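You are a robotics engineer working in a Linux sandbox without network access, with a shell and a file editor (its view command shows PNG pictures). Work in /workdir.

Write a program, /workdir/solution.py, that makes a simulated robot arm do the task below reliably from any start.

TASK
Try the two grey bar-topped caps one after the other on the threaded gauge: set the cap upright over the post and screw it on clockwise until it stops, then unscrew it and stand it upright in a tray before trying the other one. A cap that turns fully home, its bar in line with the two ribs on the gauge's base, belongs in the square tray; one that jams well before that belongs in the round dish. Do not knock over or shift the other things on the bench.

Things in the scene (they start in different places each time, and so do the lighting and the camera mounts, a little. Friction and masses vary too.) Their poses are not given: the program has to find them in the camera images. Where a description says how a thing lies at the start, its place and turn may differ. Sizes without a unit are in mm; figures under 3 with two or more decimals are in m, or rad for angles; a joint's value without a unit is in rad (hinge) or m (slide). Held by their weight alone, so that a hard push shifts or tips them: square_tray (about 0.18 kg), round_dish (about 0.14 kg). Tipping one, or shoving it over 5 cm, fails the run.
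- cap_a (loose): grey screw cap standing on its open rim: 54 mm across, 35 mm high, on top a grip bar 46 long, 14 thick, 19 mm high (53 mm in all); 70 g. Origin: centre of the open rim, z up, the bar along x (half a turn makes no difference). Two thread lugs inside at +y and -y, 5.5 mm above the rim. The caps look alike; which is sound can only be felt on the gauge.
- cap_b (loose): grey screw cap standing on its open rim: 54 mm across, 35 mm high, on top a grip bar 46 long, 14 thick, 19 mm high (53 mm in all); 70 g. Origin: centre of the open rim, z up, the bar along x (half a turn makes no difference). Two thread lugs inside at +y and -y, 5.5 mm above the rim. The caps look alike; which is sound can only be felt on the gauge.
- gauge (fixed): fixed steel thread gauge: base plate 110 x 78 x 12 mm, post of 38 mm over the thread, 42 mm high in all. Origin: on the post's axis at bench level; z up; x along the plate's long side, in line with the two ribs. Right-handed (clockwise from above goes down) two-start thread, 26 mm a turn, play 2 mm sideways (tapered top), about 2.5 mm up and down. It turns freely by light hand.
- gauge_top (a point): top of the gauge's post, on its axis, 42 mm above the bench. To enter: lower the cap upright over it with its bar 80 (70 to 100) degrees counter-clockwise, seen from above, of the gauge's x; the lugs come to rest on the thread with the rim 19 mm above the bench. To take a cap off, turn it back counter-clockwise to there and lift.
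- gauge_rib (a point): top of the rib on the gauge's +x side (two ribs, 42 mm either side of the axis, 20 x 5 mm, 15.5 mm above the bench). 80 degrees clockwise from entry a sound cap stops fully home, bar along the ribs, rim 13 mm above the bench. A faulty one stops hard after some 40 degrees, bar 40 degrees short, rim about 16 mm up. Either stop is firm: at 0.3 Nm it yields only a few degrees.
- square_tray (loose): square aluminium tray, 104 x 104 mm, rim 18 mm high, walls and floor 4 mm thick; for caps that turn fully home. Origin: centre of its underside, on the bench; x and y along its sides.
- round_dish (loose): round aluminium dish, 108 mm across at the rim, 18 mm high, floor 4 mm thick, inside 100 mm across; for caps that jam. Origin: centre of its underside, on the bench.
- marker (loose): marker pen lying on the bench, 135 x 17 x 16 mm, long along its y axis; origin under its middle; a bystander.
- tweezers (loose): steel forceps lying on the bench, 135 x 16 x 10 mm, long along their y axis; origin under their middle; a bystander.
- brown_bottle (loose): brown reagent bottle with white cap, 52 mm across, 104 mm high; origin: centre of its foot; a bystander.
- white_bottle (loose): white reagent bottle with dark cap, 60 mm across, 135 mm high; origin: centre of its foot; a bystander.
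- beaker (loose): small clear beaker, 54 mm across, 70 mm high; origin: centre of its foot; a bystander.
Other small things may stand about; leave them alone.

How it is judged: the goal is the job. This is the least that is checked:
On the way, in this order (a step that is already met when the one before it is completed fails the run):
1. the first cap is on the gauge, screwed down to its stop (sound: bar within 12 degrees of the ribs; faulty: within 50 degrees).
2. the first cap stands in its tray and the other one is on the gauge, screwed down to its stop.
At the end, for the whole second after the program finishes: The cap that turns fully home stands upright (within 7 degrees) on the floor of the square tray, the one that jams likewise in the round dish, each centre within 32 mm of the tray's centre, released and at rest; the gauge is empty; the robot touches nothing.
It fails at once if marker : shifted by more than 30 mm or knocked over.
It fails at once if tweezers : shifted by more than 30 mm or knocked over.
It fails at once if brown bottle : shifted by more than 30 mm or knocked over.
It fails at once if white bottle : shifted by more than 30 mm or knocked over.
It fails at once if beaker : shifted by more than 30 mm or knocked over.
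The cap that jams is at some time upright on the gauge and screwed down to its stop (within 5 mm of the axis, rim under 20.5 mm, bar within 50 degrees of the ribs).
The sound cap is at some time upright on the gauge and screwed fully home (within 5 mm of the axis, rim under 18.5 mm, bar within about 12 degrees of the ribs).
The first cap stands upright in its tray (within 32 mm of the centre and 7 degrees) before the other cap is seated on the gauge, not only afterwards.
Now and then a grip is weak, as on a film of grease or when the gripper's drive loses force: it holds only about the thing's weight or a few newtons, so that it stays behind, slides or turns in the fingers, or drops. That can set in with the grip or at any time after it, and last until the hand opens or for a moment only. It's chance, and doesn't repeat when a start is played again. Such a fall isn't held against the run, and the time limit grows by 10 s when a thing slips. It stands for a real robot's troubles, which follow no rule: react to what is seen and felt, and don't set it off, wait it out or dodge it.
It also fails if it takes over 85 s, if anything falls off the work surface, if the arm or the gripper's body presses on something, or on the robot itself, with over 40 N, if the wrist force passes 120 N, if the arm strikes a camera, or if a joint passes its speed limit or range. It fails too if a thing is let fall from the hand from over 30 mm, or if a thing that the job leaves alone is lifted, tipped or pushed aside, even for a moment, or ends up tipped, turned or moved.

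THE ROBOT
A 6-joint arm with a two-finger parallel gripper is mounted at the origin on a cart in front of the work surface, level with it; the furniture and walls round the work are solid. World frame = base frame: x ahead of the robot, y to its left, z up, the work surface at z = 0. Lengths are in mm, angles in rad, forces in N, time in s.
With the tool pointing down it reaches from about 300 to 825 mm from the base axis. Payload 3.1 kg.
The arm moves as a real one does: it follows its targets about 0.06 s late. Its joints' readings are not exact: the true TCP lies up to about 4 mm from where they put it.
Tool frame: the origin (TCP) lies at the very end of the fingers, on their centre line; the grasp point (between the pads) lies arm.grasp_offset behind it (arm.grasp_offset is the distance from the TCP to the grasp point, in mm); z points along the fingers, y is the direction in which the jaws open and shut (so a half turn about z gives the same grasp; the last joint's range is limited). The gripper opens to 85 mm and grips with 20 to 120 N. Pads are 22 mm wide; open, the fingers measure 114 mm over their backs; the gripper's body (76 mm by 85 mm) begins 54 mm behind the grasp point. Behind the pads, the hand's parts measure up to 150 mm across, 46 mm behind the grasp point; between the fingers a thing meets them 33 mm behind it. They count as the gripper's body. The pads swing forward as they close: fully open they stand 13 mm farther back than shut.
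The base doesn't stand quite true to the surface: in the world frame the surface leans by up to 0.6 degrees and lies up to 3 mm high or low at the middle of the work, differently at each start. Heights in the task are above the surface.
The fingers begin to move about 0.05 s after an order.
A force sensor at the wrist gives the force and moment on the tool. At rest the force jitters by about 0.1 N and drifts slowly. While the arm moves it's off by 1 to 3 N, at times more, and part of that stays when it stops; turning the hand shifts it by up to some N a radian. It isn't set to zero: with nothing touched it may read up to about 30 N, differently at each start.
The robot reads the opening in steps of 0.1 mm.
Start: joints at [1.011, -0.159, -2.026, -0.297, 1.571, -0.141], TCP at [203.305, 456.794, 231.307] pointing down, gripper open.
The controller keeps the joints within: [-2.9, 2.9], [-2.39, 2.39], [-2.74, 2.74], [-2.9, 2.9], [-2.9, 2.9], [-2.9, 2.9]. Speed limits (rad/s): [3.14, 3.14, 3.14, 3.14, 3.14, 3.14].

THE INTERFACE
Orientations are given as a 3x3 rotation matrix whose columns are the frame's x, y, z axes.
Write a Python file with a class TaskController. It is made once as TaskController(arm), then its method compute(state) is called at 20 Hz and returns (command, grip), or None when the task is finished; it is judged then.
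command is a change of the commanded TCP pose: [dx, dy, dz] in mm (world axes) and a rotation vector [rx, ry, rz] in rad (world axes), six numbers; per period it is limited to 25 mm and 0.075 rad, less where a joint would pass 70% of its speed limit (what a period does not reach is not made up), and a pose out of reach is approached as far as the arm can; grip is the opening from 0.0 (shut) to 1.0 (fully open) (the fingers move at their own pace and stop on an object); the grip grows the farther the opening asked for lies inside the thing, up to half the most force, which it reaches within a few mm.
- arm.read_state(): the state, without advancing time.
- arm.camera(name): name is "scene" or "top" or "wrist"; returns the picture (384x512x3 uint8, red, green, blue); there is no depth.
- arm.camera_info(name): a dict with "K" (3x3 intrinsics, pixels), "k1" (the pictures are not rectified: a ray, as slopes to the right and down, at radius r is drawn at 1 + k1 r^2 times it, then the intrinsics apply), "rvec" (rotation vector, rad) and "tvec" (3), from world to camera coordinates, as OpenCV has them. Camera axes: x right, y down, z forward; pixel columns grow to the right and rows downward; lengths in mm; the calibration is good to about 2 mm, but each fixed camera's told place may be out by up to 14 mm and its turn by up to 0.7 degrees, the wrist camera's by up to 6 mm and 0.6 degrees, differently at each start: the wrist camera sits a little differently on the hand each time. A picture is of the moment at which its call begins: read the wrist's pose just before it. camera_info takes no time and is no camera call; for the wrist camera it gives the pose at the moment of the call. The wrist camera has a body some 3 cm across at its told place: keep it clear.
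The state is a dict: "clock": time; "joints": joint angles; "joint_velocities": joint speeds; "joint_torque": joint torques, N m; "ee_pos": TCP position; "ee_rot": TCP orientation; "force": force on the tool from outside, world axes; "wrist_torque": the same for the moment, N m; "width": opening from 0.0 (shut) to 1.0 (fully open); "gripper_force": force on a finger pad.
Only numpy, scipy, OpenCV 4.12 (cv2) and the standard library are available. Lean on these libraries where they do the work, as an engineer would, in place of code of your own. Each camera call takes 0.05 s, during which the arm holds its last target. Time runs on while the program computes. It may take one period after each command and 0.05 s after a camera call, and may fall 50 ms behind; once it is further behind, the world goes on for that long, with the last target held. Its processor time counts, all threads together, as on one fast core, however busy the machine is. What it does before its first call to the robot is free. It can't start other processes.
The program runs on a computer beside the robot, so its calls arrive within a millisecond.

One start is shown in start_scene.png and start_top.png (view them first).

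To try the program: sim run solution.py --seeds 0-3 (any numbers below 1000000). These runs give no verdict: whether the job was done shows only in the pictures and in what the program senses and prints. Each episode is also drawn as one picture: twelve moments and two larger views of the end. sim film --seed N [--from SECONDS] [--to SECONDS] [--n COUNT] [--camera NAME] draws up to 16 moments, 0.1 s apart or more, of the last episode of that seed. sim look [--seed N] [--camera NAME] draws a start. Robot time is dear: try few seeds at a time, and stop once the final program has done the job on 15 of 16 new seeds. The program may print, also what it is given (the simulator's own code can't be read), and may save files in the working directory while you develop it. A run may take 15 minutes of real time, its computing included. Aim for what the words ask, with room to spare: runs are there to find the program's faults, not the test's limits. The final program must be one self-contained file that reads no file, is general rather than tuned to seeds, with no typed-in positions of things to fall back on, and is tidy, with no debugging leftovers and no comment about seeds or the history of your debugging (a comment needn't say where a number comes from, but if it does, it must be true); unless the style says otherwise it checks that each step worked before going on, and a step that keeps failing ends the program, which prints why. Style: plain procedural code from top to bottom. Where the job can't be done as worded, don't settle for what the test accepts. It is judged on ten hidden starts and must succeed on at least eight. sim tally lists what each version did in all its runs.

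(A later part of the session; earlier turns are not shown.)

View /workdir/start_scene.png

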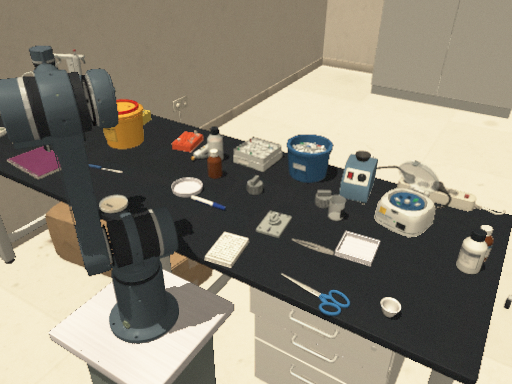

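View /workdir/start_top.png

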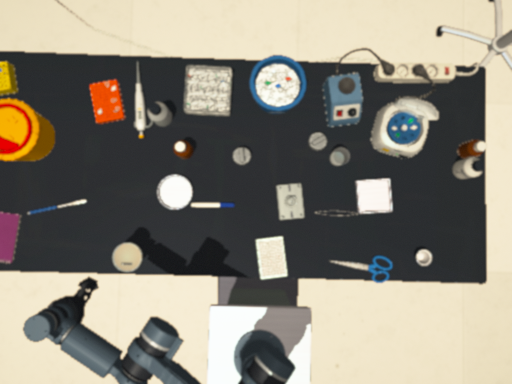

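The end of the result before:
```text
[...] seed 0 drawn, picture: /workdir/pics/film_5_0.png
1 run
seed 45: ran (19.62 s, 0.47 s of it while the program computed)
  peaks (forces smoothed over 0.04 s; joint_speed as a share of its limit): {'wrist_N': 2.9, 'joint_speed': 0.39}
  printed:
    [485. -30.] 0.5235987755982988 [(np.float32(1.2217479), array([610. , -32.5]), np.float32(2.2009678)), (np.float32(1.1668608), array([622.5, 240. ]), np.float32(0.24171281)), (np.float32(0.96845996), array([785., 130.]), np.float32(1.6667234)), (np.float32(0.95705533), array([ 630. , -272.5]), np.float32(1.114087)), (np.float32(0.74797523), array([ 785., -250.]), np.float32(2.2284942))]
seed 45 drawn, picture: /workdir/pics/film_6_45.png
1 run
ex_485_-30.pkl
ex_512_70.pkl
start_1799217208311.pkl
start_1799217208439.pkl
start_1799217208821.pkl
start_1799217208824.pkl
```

```bash
cd /workdir; python3 -c "
import cv2,numpy as np,pickle
from scipy.spatial.transform import Rotation as Rot
np.set_printoptions(precision=2,suppress=True,linewidth=200)
I=[]
for f in ('512_70','485_-30'):
  log,pics=pickle.load(open(f'd/ex_{f}.pkl','rb'))
  I+=[p[3][...,::-1] for p in pics]
  if f=='512_70':
   for st,p,R in log[::3]: print(f\"{st['clock']:.2f}\",p,st['ee_pos']-p,np.degrees(Rot.from_matrix(st['ee_rot']@R.T).as_rotvec()),st['force'],st['wrist_torque'],round(st['width']*85,1))
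cv2.imwrite('m.png',np.vstack([np.hstack(I[r*4:r*4+4]) for r in range(5)]))"
```

View /workdir/m.png

View /workdir/pics/film_5_0.png

```text
0.00 [200.38 453.87 226.08] [0. 0. 0.] [0. 0. 0.] [ 2.41  4.54 -7.6 ] [ 0.11 -0.14 -0.05] 85.0
0.75 [200.38 453.87 226.08] [ 0.   -0.01  0.04] [ 0. -0. -0.] [ 2.44  4.45 -7.49] [ 0.11 -0.15 -0.04] 85.0
0.90 [200.38 453.87 226.08] [ 0.   -0.01  0.05] [ 0. -0. -0.] [ 2.43  4.43 -7.58] [ 0.1  -0.14 -0.05] 85.0
1.05 [200.38 453.87 226.08] [ 0.   -0.    0.05] [ 0.01 -0.   -0.  ] [ 2.43  4.39 -7.64] [ 0.11 -0.14 -0.05] 85.0
1.20 [202.7  450.85 225.5 ] [-2.33  2.95  0.79] [ 0.02 -0.01  0.  ] [ 2.55  4.83 -8.2 ] [ 0.11 -0.13 -0.06] 79.5
1.35 [209.6  441.88 223.79] [-6.43 10.15  5.49] [ 0.47 -0.22  0.3 ] [ 1.01  5.97 -8.36] [ 0.14 -0.07 -0.05] 58.7
1.50 [220.86 427.24 220.99] [-7.   13.47  6.7 ] [ 0.52 -0.39  0.15] [ 2.7   5.89 -7.64] [ 0.13 -0.13 -0.06] 35.9
1.65 [236.15 407.37 217.18] [-8.33 16.54  7.64] [ 0.56 -0.46  0.05] [ 2.57  5.67 -6.28] [ 0.14 -0.13 -0.06] 34.0
1.80 [255.   382.87 212.49] [-10.35  19.42   8.31] [ 0.57 -0.47  0.02] [ 1.19  5.65 -7.98] [ 0.12 -0.11 -0.04] 34.0
1.95 [276.83 354.5  207.06] [-12.19  21.91   8.91] [ 0.58 -0.48  0.02] [ 4.03  4.69 -8.34] [ 0.13 -0.13 -0.05] 34.0
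2.10 [300.99 323.1  201.05] [-13.6   23.81   9.39] [ 0.57 -0.5   0.02] [ 1.87  4.92 -6.3 ] [ 0.1  -0.12 -0.05] 34.0
2.25 [326.74 289.64 194.65] [-14.49  25.02   9.71] [ 0.56 -0.53  0.01] [ 3.17  4.54 -6.17] [ 0.11 -0.11 -0.05] 34.0
2.40 [353.29 255.12 188.04] [-14.88  25.48   9.88] [ 0.52 -0.56  0.01] [ 2.51  4.37 -8.95] [ 0.11 -0.13 -0.04] 34.0
2.55 [379.85 220.61 181.44] [-14.4   25.31  12.31] [ 0.6  -0.88 -0.  ] [ 2.04  4.57 -7.31] [ 0.09 -0.12 -0.04] 34.0
2.70 [405.59 187.15 175.03] [-13.87  24.15  12.25] [ 0.5  -0.92 -0.01] [ 2.36  5.74 -8.47] [ 0.09 -0.14 -0.05] 34.0
2.85 [429.75 155.75 169.02] [-15.86  21.9    7.6 ] [ 0.35 -0.43 -0.02] [ 2.93  3.13 -7.15] [ 0.08 -0.11 -0.07] 34.0
3.00 [451.59 127.38 163.59] [-14.72  19.93   6.85] [ 0.35 -0.38 -0.03] [ 1.35  2.22 -6.74] [ 0.09 -0.13 -0.04] 34.0
3.15 [470.44 102.88 158.9 ] [-12.82  17.42   6.39] [ 0.37 -0.35 -0.05] [ 2.96  4.67 -7.95] [ 0.09 -0.13 -0.06] 34.0
3.30 [485.72  83.01 155.1 ] [-10.47  14.26   5.86] [ 0.38 -0.34 -0.08] [ 2.84  3.72 -7.96] [ 0.09 -0.13 -0.05] 34.0
3.45 [496.99  68.37 152.29] [-6.27 10.69  6.13] [ 0.48 -0.45 -0.13] [ 2.12  4.41 -6.46] [ 0.09 -0.14 -0.05] 34.0
3.60 [503.89  59.4  150.58] [-1.92  5.47  5.8 ] [ 0.53 -0.51 -0.32] [ 2.    4.71 -8.84] [ 0.08 -0.14 -0.06] 34.0
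3.75 [506.21  56.38 150.  ] [1.65 0.65 5.15] [ 0.35 -0.53 -0.34] [ 2.68  4.92 -7.94] [ 0.12 -0.14 -0.06] 34.0
3.90 [506.21  56.38 150.  ] [2.88 0.8  5.03] [ 0.47 -0.55 -0.21] [ 2.39  4.4  -7.84] [ 0.09 -0.11 -0.04] 34.0
4.05 [506.21  56.38 150.  ] [3.01 1.03 5.19] [ 0.53 -0.57 -0.21] [ 2.31  4.58 -7.62] [ 0.09 -0.12 -0.05] 34.0
4.20 [506.21  56.38 150.  ] [3.04 1.35 5.26] [ 0.55 -0.58 -0.18] [ 2.53  4.39 -7.38] [ 0.1  -0.13 -0.05] 34.0
4.40 [506.21  56.38 138.7 ] [ 3.44  2.47 16.64] [ 0.58 -0.67 -0.07] [ 1.16  4.75 -7.56] [ 0.09 -0.07 -0.04] 34.0
4.55 [506.21  56.38 101.3 ] [ 8.06  4.41 36.67] [ 0.57 -1.39  0.16] [ 3.96  6.18 -8.18] [ 0.09 -0.11 -0.05] 34.0
4.70 [506.21  56.38  90.  ] [ 5.24  5.72 11.19] [ 0.59 -0.74  0.3 ] [ 2.19  3.25 -9.64] [ 0.1  -0.12 -0.05] 34.0
4.85 [506.21  56.38  90.  ] [5.86 5.33 7.96] [ 0.58 -0.94  0.26] [ 2.89  4.38 -7.19] [ 0.11 -0.14 -0.05] 34.0
5.00 [506.21  56.38  90.  ] [4.16 5.33 6.21] [ 0.59 -0.72  0.25] [ 2.65  4.26 -7.69] [ 0.08 -0.12 -0.05] 34.0
5.15 [506.21  56.38  90.  ] [3.37 4.86 5.37] [ 0.59 -0.62  0.2 ] [ 1.73  4.34 -8.11] [ 0.08 -0.1  -0.05] 34.0
5.35 [506.08  56.66  90.  ] [3.17 3.28 4.9 ] [ 0.58 -0.57  1.33] [ 2.5   4.62 -7.31] [ 0.09 -0.13 -0.04] 34.0
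5.50 [505.69  57.49  90.  ] [3.04 2.37 4.37] [ 0.58 -0.51  2.8 ] [ 1.93  4.03 -7.46] [ 0.08 -0.12 -0.05] 34.0
5.65 [505.07  58.81  90.  ] [2.84 1.08 3.57] [ 0.58 -0.42  4.14] [ 1.95  4.62 -7.19] [ 0.1  -0.12 -0.05] 34.0
5.80 [504.26  60.54  90.  ] [ 3.04 -0.08  3.16] [ 0.57 -0.46  5.21] [ 3.31  4.16 -7.31] [ 0.09 -0.11 -0.04] 34.0
5.95 [503.31  62.57  90.  ] [ 3.25 -0.05  3.28] [ 0.56 -0.53  6.05] [ 4.29  4.68 -6.74] [ 0.1  -0.12 -0.04] 34.0
6.10 [502.29  64.76  90.  ] [ 3.31 -0.27  3.29] [ 0.4  -0.57  6.5 ] [ 3.54  4.79 -7.07] [ 0.07 -0.11 -0.03] 34.0
6.25 [501.25  66.98  90.  ] [ 3.32 -0.27  3.3 ] [ 0.25 -0.59  6.52] [ 2.12  3.43 -7.27] [ 0.06 -0.09 -0.03] 34.0
6.40 [500.27  69.07  90.  ] [ 3.29 -0.17  3.31] [ 0.11 -0.57  6.11] [ 2.97  3.94 -8.44] [ 0.05 -0.11 -0.03] 34.0
6.55 [499.4   70.91  90.  ] [3.35 0.02 3.44] [-0.02 -0.58  5.29] [ 1.94  2.53 -8.03] [ 0.05 -0.08 -0.03] 34.0
6.70 [498.71  72.38  90.  ] [3.49 0.28 3.69] [-0.12 -0.6   4.12] [ 4.95  3.35 -6.81] [ 0.06 -0.08 -0.01] 34.0
6.85 [498.25  73.38  90.  ] [3.61 0.61 3.93] [-0.19 -0.62  2.67] [ 4.26  3.23 -6.88] [ 0.05 -0.07 -0.02] 34.0
7.00 [498.03  73.85  90.  ] [3.64 0.98 4.11] [-0.23 -0.65  1.03] [ 3.32  3.41 -7.43] [ 0.05 -0.06 -0.01] 34.0
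7.15 [498.01  73.88  90.  ] [3.6  1.5  4.64] [-0.33 -0.71 -0.13] [ 3.5   3.66 -7.18] [ 0.04 -0.06 -0.  ] 34.0
7.30 [498.01  73.88  90.  ] [3.61 2.29 5.3 ] [-0.4  -0.79 -0.1 ] [ 3.45  3.36 -7.77] [ 0.06 -0.07 -0.  ] 34.0
7.45 [498.01  73.88  90.  ] [3.23 2.76 5.3 ] [-0.43 -0.73 -0.05] [ 3.46  3.42 -7.65] [ 0.04 -0.06 -0.01] 34.0
7.60 [498.04  73.9   90.  ] [3.07 2.94 5.32] [-0.45 -0.72  0.12] [ 3.56  3.33 -7.74] [ 0.05 -0.05 -0.01] 34.0
7.80 [498.46  74.2   90.  ] [2.49 2.75 5.23] [-0.48 -0.68  1.59] [ 3.72  3.74 -7.61] [ 0.05 -0.06 -0.01] 34.0
7.95 [499.37  74.83  90.  ] [1.23 2.5  4.98] [-0.52 -0.61  3.18] [ 3.08  3.42 -7.31] [ 0.05 -0.05 -0.  ] 34.0
8.10 [500.7   75.76  90.  ] [-0.73  2.28  4.54] [-0.58 -0.48  4.58] [ 3.44  3.18 -7.09] [ 0.05 -0.06  0.01] 34.0
8.25 [502.37  76.92  90.  ] [-1.23  2.14  4.89] [-0.66 -0.43  5.68] [ 3.62  2.23 -7.69] [ 0.05 -0.04 -0.  ] 34.0
8.40 [504.27  78.25  90.  ] [-1.38  2.02  4.96] [-0.73 -0.32  6.41] [ 3.18  2.38 -6.43] [ 0.06 -0.03  0.01] 34.0
8.55 [506.27  79.64  90.  ] [-1.44  1.97  4.96] [-0.78 -0.18  6.72] [ 3.51  1.97 -7.98] [ 0.06 -0.03  0.01] 34.0
8.70 [508.26  81.03  90.  ] [-1.41  1.98  4.97] [-0.81 -0.04  6.6 ] [ 2.78  1.28 -7.14] [ 0.07 -0.01  0.03] 34.0
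8.85 [510.09  82.31  90.  ] [-1.31  2.05  4.97] [-0.82  0.1   6.05] [ 1.65  2.86 -8.69] [ 0.09 -0.02  0.03] 34.0
9.00 [511.66  83.4   90.  ] [-1.12  2.13  4.97] [-0.82  0.22  5.1 ] [ 2.45  1.3  -6.64] [0.09 0.   0.03] 34.0
9.15 [512.86  84.24  90.  ] [-0.85  2.19  4.99] [-0.82  0.31  3.83] [ 3.06  2.2  -7.23] [ 0.1  -0.02  0.03] 34.0
9.30 [513.61  84.76  90.  ] [-0.55  2.29  4.98] [-0.83  0.38  2.3 ] [ 2.25  1.83 -8.03] [ 0.11 -0.01  0.03] 34.0
9.45 [513.86  84.94  90.  ] [-0.05  2.48  5.02] [-0.83  0.4   0.63] [ 2.18  2.28 -7.27] [ 0.11 -0.    0.02] 34.0
9.60 [513.86  84.94  90.  ] [1.53 2.56 5.34] [-0.83  0.35 -0.03] [ 2.68  1.87 -7.15] [ 0.09 -0.01  0.02] 34.0
9.75 [513.86  84.94  90.  ] [2.25 2.59 5.19] [-0.84  0.36 -0.03] [ 2.21  1.85 -7.63] [ 0.1  -0.01  0.03] 34.0
9.90 [513.86  84.94  90.  ] [2.61 2.61 5.12] [-0.83  0.36 -0.03] [ 2.13  2.09 -7.64] [ 0.09 -0.01  0.03] 34.0
10.10 [513.86  84.94 101.3 ] [ 2.58  2.87 -6.28] [-0.78  0.44 -0.03] [ 2.56  2.03 -7.19] [ 0.1  -0.01  0.03] 34.0
10.25 [513.86  84.94 138.7 ] [  0.43   2.   -26.17] [-0.8   1.13 -0.12] [-0.16  2.83 -8.71] [ 0.1  -0.02  0.02] 34.0
10.40 [513.86  84.94 150.  ] [ 3.83  2.72 -0.  ] [-0.77  0.39 -0.06] [ 1.56  2.68 -4.73] [ 0.09 -0.02  0.02] 34.0
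10.55 [513.86  84.94 150.  ] [2.42 4.34 2.97] [-0.78  0.62  0.13] [ 2.1   2.14 -8.16] [0.11 0.02 0.04] 34.0
10.70 [513.86  84.94 150.  ] [2.67 4.53 3.92] [-0.78  0.51  0.15] [ 2.93  1.98 -6.98] [ 0.11 -0.02  0.02] 34.0
10.85 [513.86  84.94 150.  ] [2.79 4.53 4.82] [-0.77  0.41  0.15] [ 2.16  2.01 -7.64] [ 0.11 -0.    0.03] 34.0
11.05 [514.06  84.14 150.  ] [2.75 5.05 5.39] [-0.73  0.34 -0.63] [ 2.79  2.47 -7.59] [ 0.12 -0.01  0.03] 34.0
11.20 [514.64  81.78 150.  ] [2.51 5.37 5.42] [-0.73  0.34 -1.62] [ 1.57  2.92 -8.18] [ 0.12 -0.    0.01] 34.0
11.35 [515.6   77.89 150.  ] [2.08 6.08 5.43] [-0.73  0.33 -2.55] [ 1.85  2.09 -7.4 ] [ 0.12 -0.    0.03] 34.0
11.50 [516.91  72.56 150.  ] [1.46 7.03 5.44] [-0.73  0.33 -3.43] [ 2.47  2.01 -9.61] [ 0.11 -0.01  0.02] 34.0
11.65 [518.56  65.89 150.  ] [0.96 7.99 5.68] [-0.73  0.26 -4.23] [ 3.17  2.1  -6.47] [ 0.1  -0.01  0.02] 34.0
11.80 [520.5   58.03 150.  ] [0.71 8.84 6.36] [-0.72  0.09 -4.95] [ 2.22  2.35 -7.15] [ 0.1  -0.01  0.01] 34.0
11.95 [522.69  49.12 150.  ] [0.3  9.53 7.08] [-0.71 -0.1  -5.57] [ 4.79  1.63 -8.12] [ 0.09 -0.02  0.02] 34.0
12.10 [525.1   39.36 150.  ] [-0.46 10.05  6.6 ] [-0.71 -0.17 -6.08] [ 3.09  2.72 -8.36] [ 0.06 -0.02  0.01] 34.0
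12.25 [527.67  28.93 150.  ] [-1.31 10.36  5.69] [-0.71 -0.19 -6.46] [ 3.2   4.19 -7.87] [ 0.09 -0.03  0.01] 34.0
12.40 [530.35  18.06 150.  ] [-1.25 10.38  5.89] [-0.71 -0.34 -6.72] [ 1.72  3.18 -8.95] [ 0.02 -0.03 -0.  ] 34.0
12.55 [533.08   6.97 150.  ] [-1.26 10.66  5.9 ] [-0.6  -0.46 -6.84] [ 2.89  4.58 -6.6 ] [ 0.06 -0.05  0.01] 34.0
12.70 [535.82  -4.13 150.  ] [-1.25 10.68  5.9 ] [-0.48 -0.55 -6.83] [ 2.75  1.5  -7.53] [ 0.05 -0.07 -0.01] 34.0
12.85 [538.5 -15.  150. ] [-1.2  10.54  5.91] [-0.36 -0.63 -6.68] [ 2.36  3.57 -7.4 ] [ 0.06 -0.07 -0.01] 34.0
13.00 [541.07 -25.42 150.  ] [-1.12 10.28  5.91] [-0.23 -0.68 -6.39] [ 3.56  2.28 -7.35] [ 0.06 -0.08 -0.02] 34.0
13.15 [543.48 -35.19 150.  ] [-0.95  9.84  5.96] [-0.1  -0.72 -5.98] [ 4.21  3.17 -7.79] [ 0.06 -0.09 -0.02] 34.0
13.30 [545.67 -44.09 150.  ] [-0.56  9.23  6.19] [ 0.02 -0.78 -5.45] [ 4.56  4.   -8.37] [ 0.05 -0.09 -0.04] 34.0
13.45 [547.61 -51.96 150.  ] [-0.02  8.47  6.54] [ 0.11 -0.87 -4.81] [ 2.96  5.43 -6.04] [ 0.06 -0.1  -0.03] 34.0
13.60 [549.25 -58.63 150.  ] [0.62 7.58 6.96] [ 0.18 -0.96 -4.07] [ 2.9   4.65 -8.83] [ 0.06 -0.1  -0.04] 34.0
13.75 [550.57 -63.96 150.  ] [1.28 6.58 7.38] [ 0.23 -1.04 -3.25] [ 2.75  4.79 -7.26] [ 0.07 -0.12 -0.05] 34.0
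13.90 [551.53 -67.85 150.  ] [1.52 5.61 7.37] [ 0.28 -1.02 -2.37] [ 2.1   3.82 -7.39] [ 0.08 -0.1  -0.04] 34.0
14.05 [552.11 -70.21 150.  ] [1.78 4.59 7.38] [ 0.31 -1.   -1.44] [ 2.49  4.94 -7.56] [ 0.09 -0.11 -0.04] 34.0
14.20 [552.31 -71.   150.  ] [2.34 3.46 6.88] [ 0.34 -0.92 -0.44] [ 2.76  4.56 -7.47] [ 0.06 -0.11 -0.05] 34.0
14.35 [552.31 -71.   150.  ] [2.68 3.04 5.94] [ 0.37 -0.82 -0.05] [ 2.75  4.5  -7.58] [ 0.08 -0.11 -0.04] 34.0
14.50 [552.31 -71.   150.  ] [2.81 2.99 5.45] [ 0.38 -0.76 -0.04] [ 2.79  4.58 -7.45] [ 0.07 -0.12 -0.05] 34.0
14.65 [552.31 -71.   150.  ] [2.88 2.98 5.26] [ 0.39 -0.74 -0.03] [ 2.65  4.32 -7.57] [ 0.08 -0.12 -0.05] 34.0
14.85 [552.31 -71.   138.7 ] [ 3.01  2.97 16.36] [ 0.39 -0.73 -0.03] [ 2.31  4.44 -6.9 ] [ 0.08 -0.11 -0.04] 34.0
15.00 [552.31 -71.   101.3 ] [ 6.75  2.07 35.67] [ 0.27 -1.21 -0.02] [ 2.11  3.64 -7.06] [ 0.08 -0.12 -0.04] 34.0
15.15 [552.31 -71.    90.  ] [4.03 2.57 9.79] [ 0.44 -0.54 -0.04] [  1.9    5.62 -10.  ] [ 0.08 -0.13 -0.05] 34.0
15.30 [552.31 -71.    90.  ] [5.17 2.3  7.19] [ 0.35 -0.89 -0.04] [ 3.21  4.35 -6.89] [ 0.07 -0.16 -0.05] 34.0
15.45 [552.31 -71.    90.  ] [3.76 2.63 5.59] [ 0.39 -0.73 -0.04] [ 2.94  4.53 -7.53] [ 0.07 -0.11 -0.04] 34.0
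15.60 [552.31 -71.    90.  ] [3.21 2.81 5.  ] [ 0.4  -0.69 -0.04] [ 2.93  4.12 -7.6 ] [ 0.07 -0.11 -0.03] 34.0
15.80 [556.27 -66.73 113.32] [ -2.35  -1.22 -18.03] [ 0.46 -0.43 -0.06] [ 3.12  4.93 -8.9 ] [ 0.07 -0.13 -0.04] 34.0
15.95 [562.   -60.54 147.03] [ -4.42  -6.81 -21.66] [ 0.51 -0.24 -0.47] [ 3.08  4.93 -7.69] [ 0.05 -0.13 -0.05] 34.0
16.10 [562.51 -58.74 150.  ] [ 1.67 -4.02  2.7 ] [ 0.38 -0.79  0.02] [ 3.63  4.3  -5.76] [ 0.06 -0.14 -0.04] 34.0
16.25 [562.56 -52.16 150.  ] [ 1.14 -4.03  1.96] [ 0.45 -0.5   1.47] [ 3.61  3.42 -6.93] [ 0.04 -0.15 -0.04] 34.0
16.40 [562.65 -40.19 150.  ] [ 1.89 -6.94  2.82] [ 0.43 -0.57  2.76] [ 1.48  3.16 -6.94] [ 0.04 -0.11 -0.05] 34.0
16.55 [562.79 -23.27 150.  ] [  2.94 -10.02   4.19] [ 0.41 -0.7   3.89] [ 2.19  4.13 -7.98] [ 0.05 -0.12 -0.04] 34.0
16.70 [562.95  -2.03 150.  ] [  3.68 -12.73   5.21] [ 0.35 -0.78  4.87] [ 2.    5.04 -7.79] [ 0.05 -0.11 -0.04] 34.0
16.85 [563.15  22.75 150.  ] [  3.56 -14.94   5.31] [ 0.24 -0.76  5.66] [ 4.06  2.95 -6.97] [ 0.04 -0.1  -0.03] 34.0
17.00 [563.36  50.16 150.  ] [  2.33 -16.42   5.33] [ 0.11 -0.73  6.25] [ 3.06  3.45 -7.73] [ 0.04 -0.1  -0.03] 34.0
17.15 [563.59  79.18 150.  ] [  1.16 -17.37   5.33] [-0.04 -0.73  6.6 ] [ 2.88  5.28 -5.7 ] [ 0.04 -0.07 -0.03] 34.0
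17.30 [563.82 108.75 150.  ] [  2.11 -17.64   6.42] [-0.18 -0.92  6.7 ] [ 1.28  4.26 -7.7 ] [ 0.05 -0.07 -0.01] 34.0
17.45 [564.05 137.78 150.  ] [  2.13 -17.19   6.42] [-0.29 -0.82  6.55] [ 2.89  3.21 -9.43] [ 0.04 -0.05  0.  ] 34.0
17.60 [564.26 165.18 150.  ] [  2.18 -16.02   6.44] [-0.39 -0.71  6.16] [ 3.43  4.45 -9.71] [ 0.05 -0.04  0.  ] 34.0
17.75 [564.45 189.97 150.  ] [  2.11 -13.81   6.43] [-0.46 -0.6   5.57] [ 3.    2.64 -7.97] [ 0.06 -0.04  0.  ] 34.0
17.90 [564.62 211.21 150.  ] [ 1.64 -9.98  6.41] [-0.51 -0.49  4.88] [ 3.71  4.37 -8.21] [ 0.06 -0.04  0.  ] 34.0
18.05 [564.75 228.12 150.  ] [ 1.13 -5.45  6.39] [-0.28 -0.33  3.93] [ 2.33  2.77 -7.2 ] [ 0.08 -0.03  0.01] 34.0
18.20 [564.85 240.09 150.  ] [ 1.07 -2.1   6.38] [-0.3  -0.24  2.78] [ 2.35  1.13 -8.79] [ 0.07 -0.03  0.02] 34.0
18.35 [564.9  246.67 150.  ] [1.05 1.5  6.37] [-0.31 -0.19  1.53] [ 3.52  2.72 -6.79] [ 0.08 -0.02  0.  ] 34.0
18.50 [564.91 247.94 150.  ] [1.52 4.28 6.25] [-0.47 -0.18  0.29] [ 2.9   2.55 -7.62] [ 0.08 -0.03  0.01] 34.0
18.65 [564.91 247.94 150.  ] [2.15 3.98 5.72] [-0.63 -0.17  0.05] [ 2.88  2.73 -7.85] [ 0.08 -0.02  0.02] 34.0
18.80 [564.91 247.94 150.  ] [2.43 3.73 5.38] [-0.72 -0.15  0.04] [ 2.88  2.86 -7.6 ] [ 0.09 -0.02  0.02] 34.0
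18.95 [564.91 247.94 150.  ] [2.59 3.54 5.23] [-0.77 -0.15  0.02] [ 3.08  2.56 -7.74] [ 0.07 -0.02  0.02] 34.0
19.15 [564.91 247.94 126.68] [ 3.71  3.95 26.82] [-0.76 -0.25  0.03] [ 1.55  1.5  -6.47] [0.06 0.03 0.01] 34.0
19.30 [564.91 247.94  92.97] [ 5.34  4.35 29.5 ] [-0.71 -0.37  0.02] [ 1.2   2.36 -8.01] [ 0.07 -0.01  0.01] 34.0
19.45 [564.91 247.94  90.  ] [3.38 3.63 5.71] [-0.85  0.07  0.01] [ 2.57  2.96 -9.44] [ 0.06 -0.04  0.01] 34.0
19.60 [564.91 247.94  90.  ] [4.17 3.96 6.31] [-0.76 -0.22  0.02] [ 3.4   2.74 -8.26] [ 0.06 -0.01  0.01] 34.0
19.75 [564.91 247.94  90.  ] [3.28 3.51 5.23] [-0.83 -0.15  0.02] [ 2.85  2.4  -7.39] [ 0.07 -0.03  0.02] 34.0
19.90 [565.28 247.3   92.97] [2.47 4.09 1.79] [-0.84 -0.11  0.02] [ 2.65  2.58 -7.49] [ 0.08 -0.02  0.02] 34.0
20.10 [569.55 240.03 126.68] [ -4.66   7.93 -27.49] [-1.04  0.56 -0.18] [  3.21   1.21 -11.11] [0.09 0.03 0.02] 34.0
20.25 [572.5 235.  150. ] [ -0.61   5.64 -11.52] [-0.89  0.08 -0.22] [ 2.64  2.01 -6.09] [ 0.07 -0.05  0.02] 34.0
20.40 [571.82 230.64 150.  ] [2.56 5.72 2.16] [-0.86 -0.02 -0.74] [ 2.77  2.43 -7.47] [ 0.06 -0.02  0.01] 34.0
20.55 [569.82 217.74 150.  ] [ 4.91 13.78  5.6 ] [-0.79 -0.23 -1.24] [ 3.11  3.15 -6.92] [ 0.13 -0.06  0.01] 34.0
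20.70 [566.57 196.82 150.  ] [ 4.76 18.26  4.5 ] [-0.86 -0.   -2.  ] [ 4.13  2.86 -9.06] [ 0.09 -0.03  0.03] 34.0
20.85 [562.21 168.7  150.  ] [ 5.67 22.87  4.83] [-0.83 -0.09 -2.65] [ 3.58  2.43 -6.34] [ 0.1  -0.03  0.01] 34.0
21.00 [556.91 134.53 150.  ] [ 6.39 26.65  5.04] [-0.81 -0.16 -3.19] [ 1.86  2.16 -7.76] [ 0.09 -0.03  0.01] 34.0
21.15 [550.88  95.67 150.  ] [ 6.96 29.43  5.24] [-0.8  -0.25 -3.61] [ 4.22  3.71 -6.82] [ 0.09 -0.04  0.01] 34.0
21.30 [544.36  53.68 150.  ] [ 7.34 31.06  5.44] [-0.81 -0.34 -3.89] [ 2.78  4.95 -8.27] [ 0.07 -0.03  0.  ] 34.0
21.45 [537.62  10.23 150.  ] [ 7.49 31.44  5.58] [-0.84 -0.41 -4.01] [ 2.78  2.22 -7.23] [ 0.07 -0.03 -0.  ] 34.0
21.60 [530.93 -32.92 150.  ] [ 7.4  30.96  5.7 ] [-0.79 -0.47 -3.97] [ 3.48  4.52 -7.41] [ 0.05 -0.05  0.01] 34.0
21.75 [524.54 -74.05 150.  ] [ 7.12 29.4   5.75] [-0.72 -0.51 -3.78] [ 3.3   5.   -7.42] [ 0.07 -0.08 -0.  ] 34.0
21.90 [ 518.73 -111.52  150.  ] [ 6.65 26.77  5.75] [-0.65 -0.54 -3.44] [ 2.76  3.33 -6.41] [ 0.04 -0.05 -0.  ] 34.0
22.05 [ 513.72 -143.81  150.  ] [ 4.87 23.29  5.88] [-0.58 -0.57 -3.  ] [ 3.24  3.   -7.48] [ 0.06 -0.07 -0.  ] 34.0
22.20 [ 509.71 -169.64  150.  ] [ 2.04 18.83  4.82] [-0.48 -0.48 -2.5 ] [ 2.97  3.78 -8.92] [ 0.04 -0.05 -0.01] 34.0
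22.35 [ 506.87 -187.97  150.  ] [ 0.61 11.58  5.21] [-0.46 -0.54 -2.07] [ 2.82  4.7  -8.21] [ 0.04 -0.08 -0.02] 34.0
22.50 [ 505.3  -198.06  150.  ] [-1.17  3.88  5.4 ] [-0.68 -0.46 -1.46] [ 2.87  3.59 -7.04] [ 0.07 -0.1  -0.02] 34.0
22.65 [ 505. -200.  150.] [-0.7  -0.29  5.49] [-0.57 -0.55 -0.58] [ 2.8   3.26 -7.4 ] [ 0.02 -0.07 -0.01] 34.0
22.80 [ 505. -200.  150.] [0.46 0.15 5.08] [-0.4  -0.6  -0.36] [ 3.34  3.76 -7.83] [ 0.06 -0.08 -0.02] 34.0
22.95 [ 505. -200.  150.] [1.47 0.77 5.1 ] [-0.34 -0.69 -0.27] [ 3.    4.1  -7.56] [ 0.06 -0.09 -0.02] 34.0
23.10 [ 505. -200.  150.] [2.21 1.9  5.07] [-0.3  -0.72 -0.15] [ 3.11  3.81 -7.43] [ 0.05 -0.08 -0.02] 34.0
```

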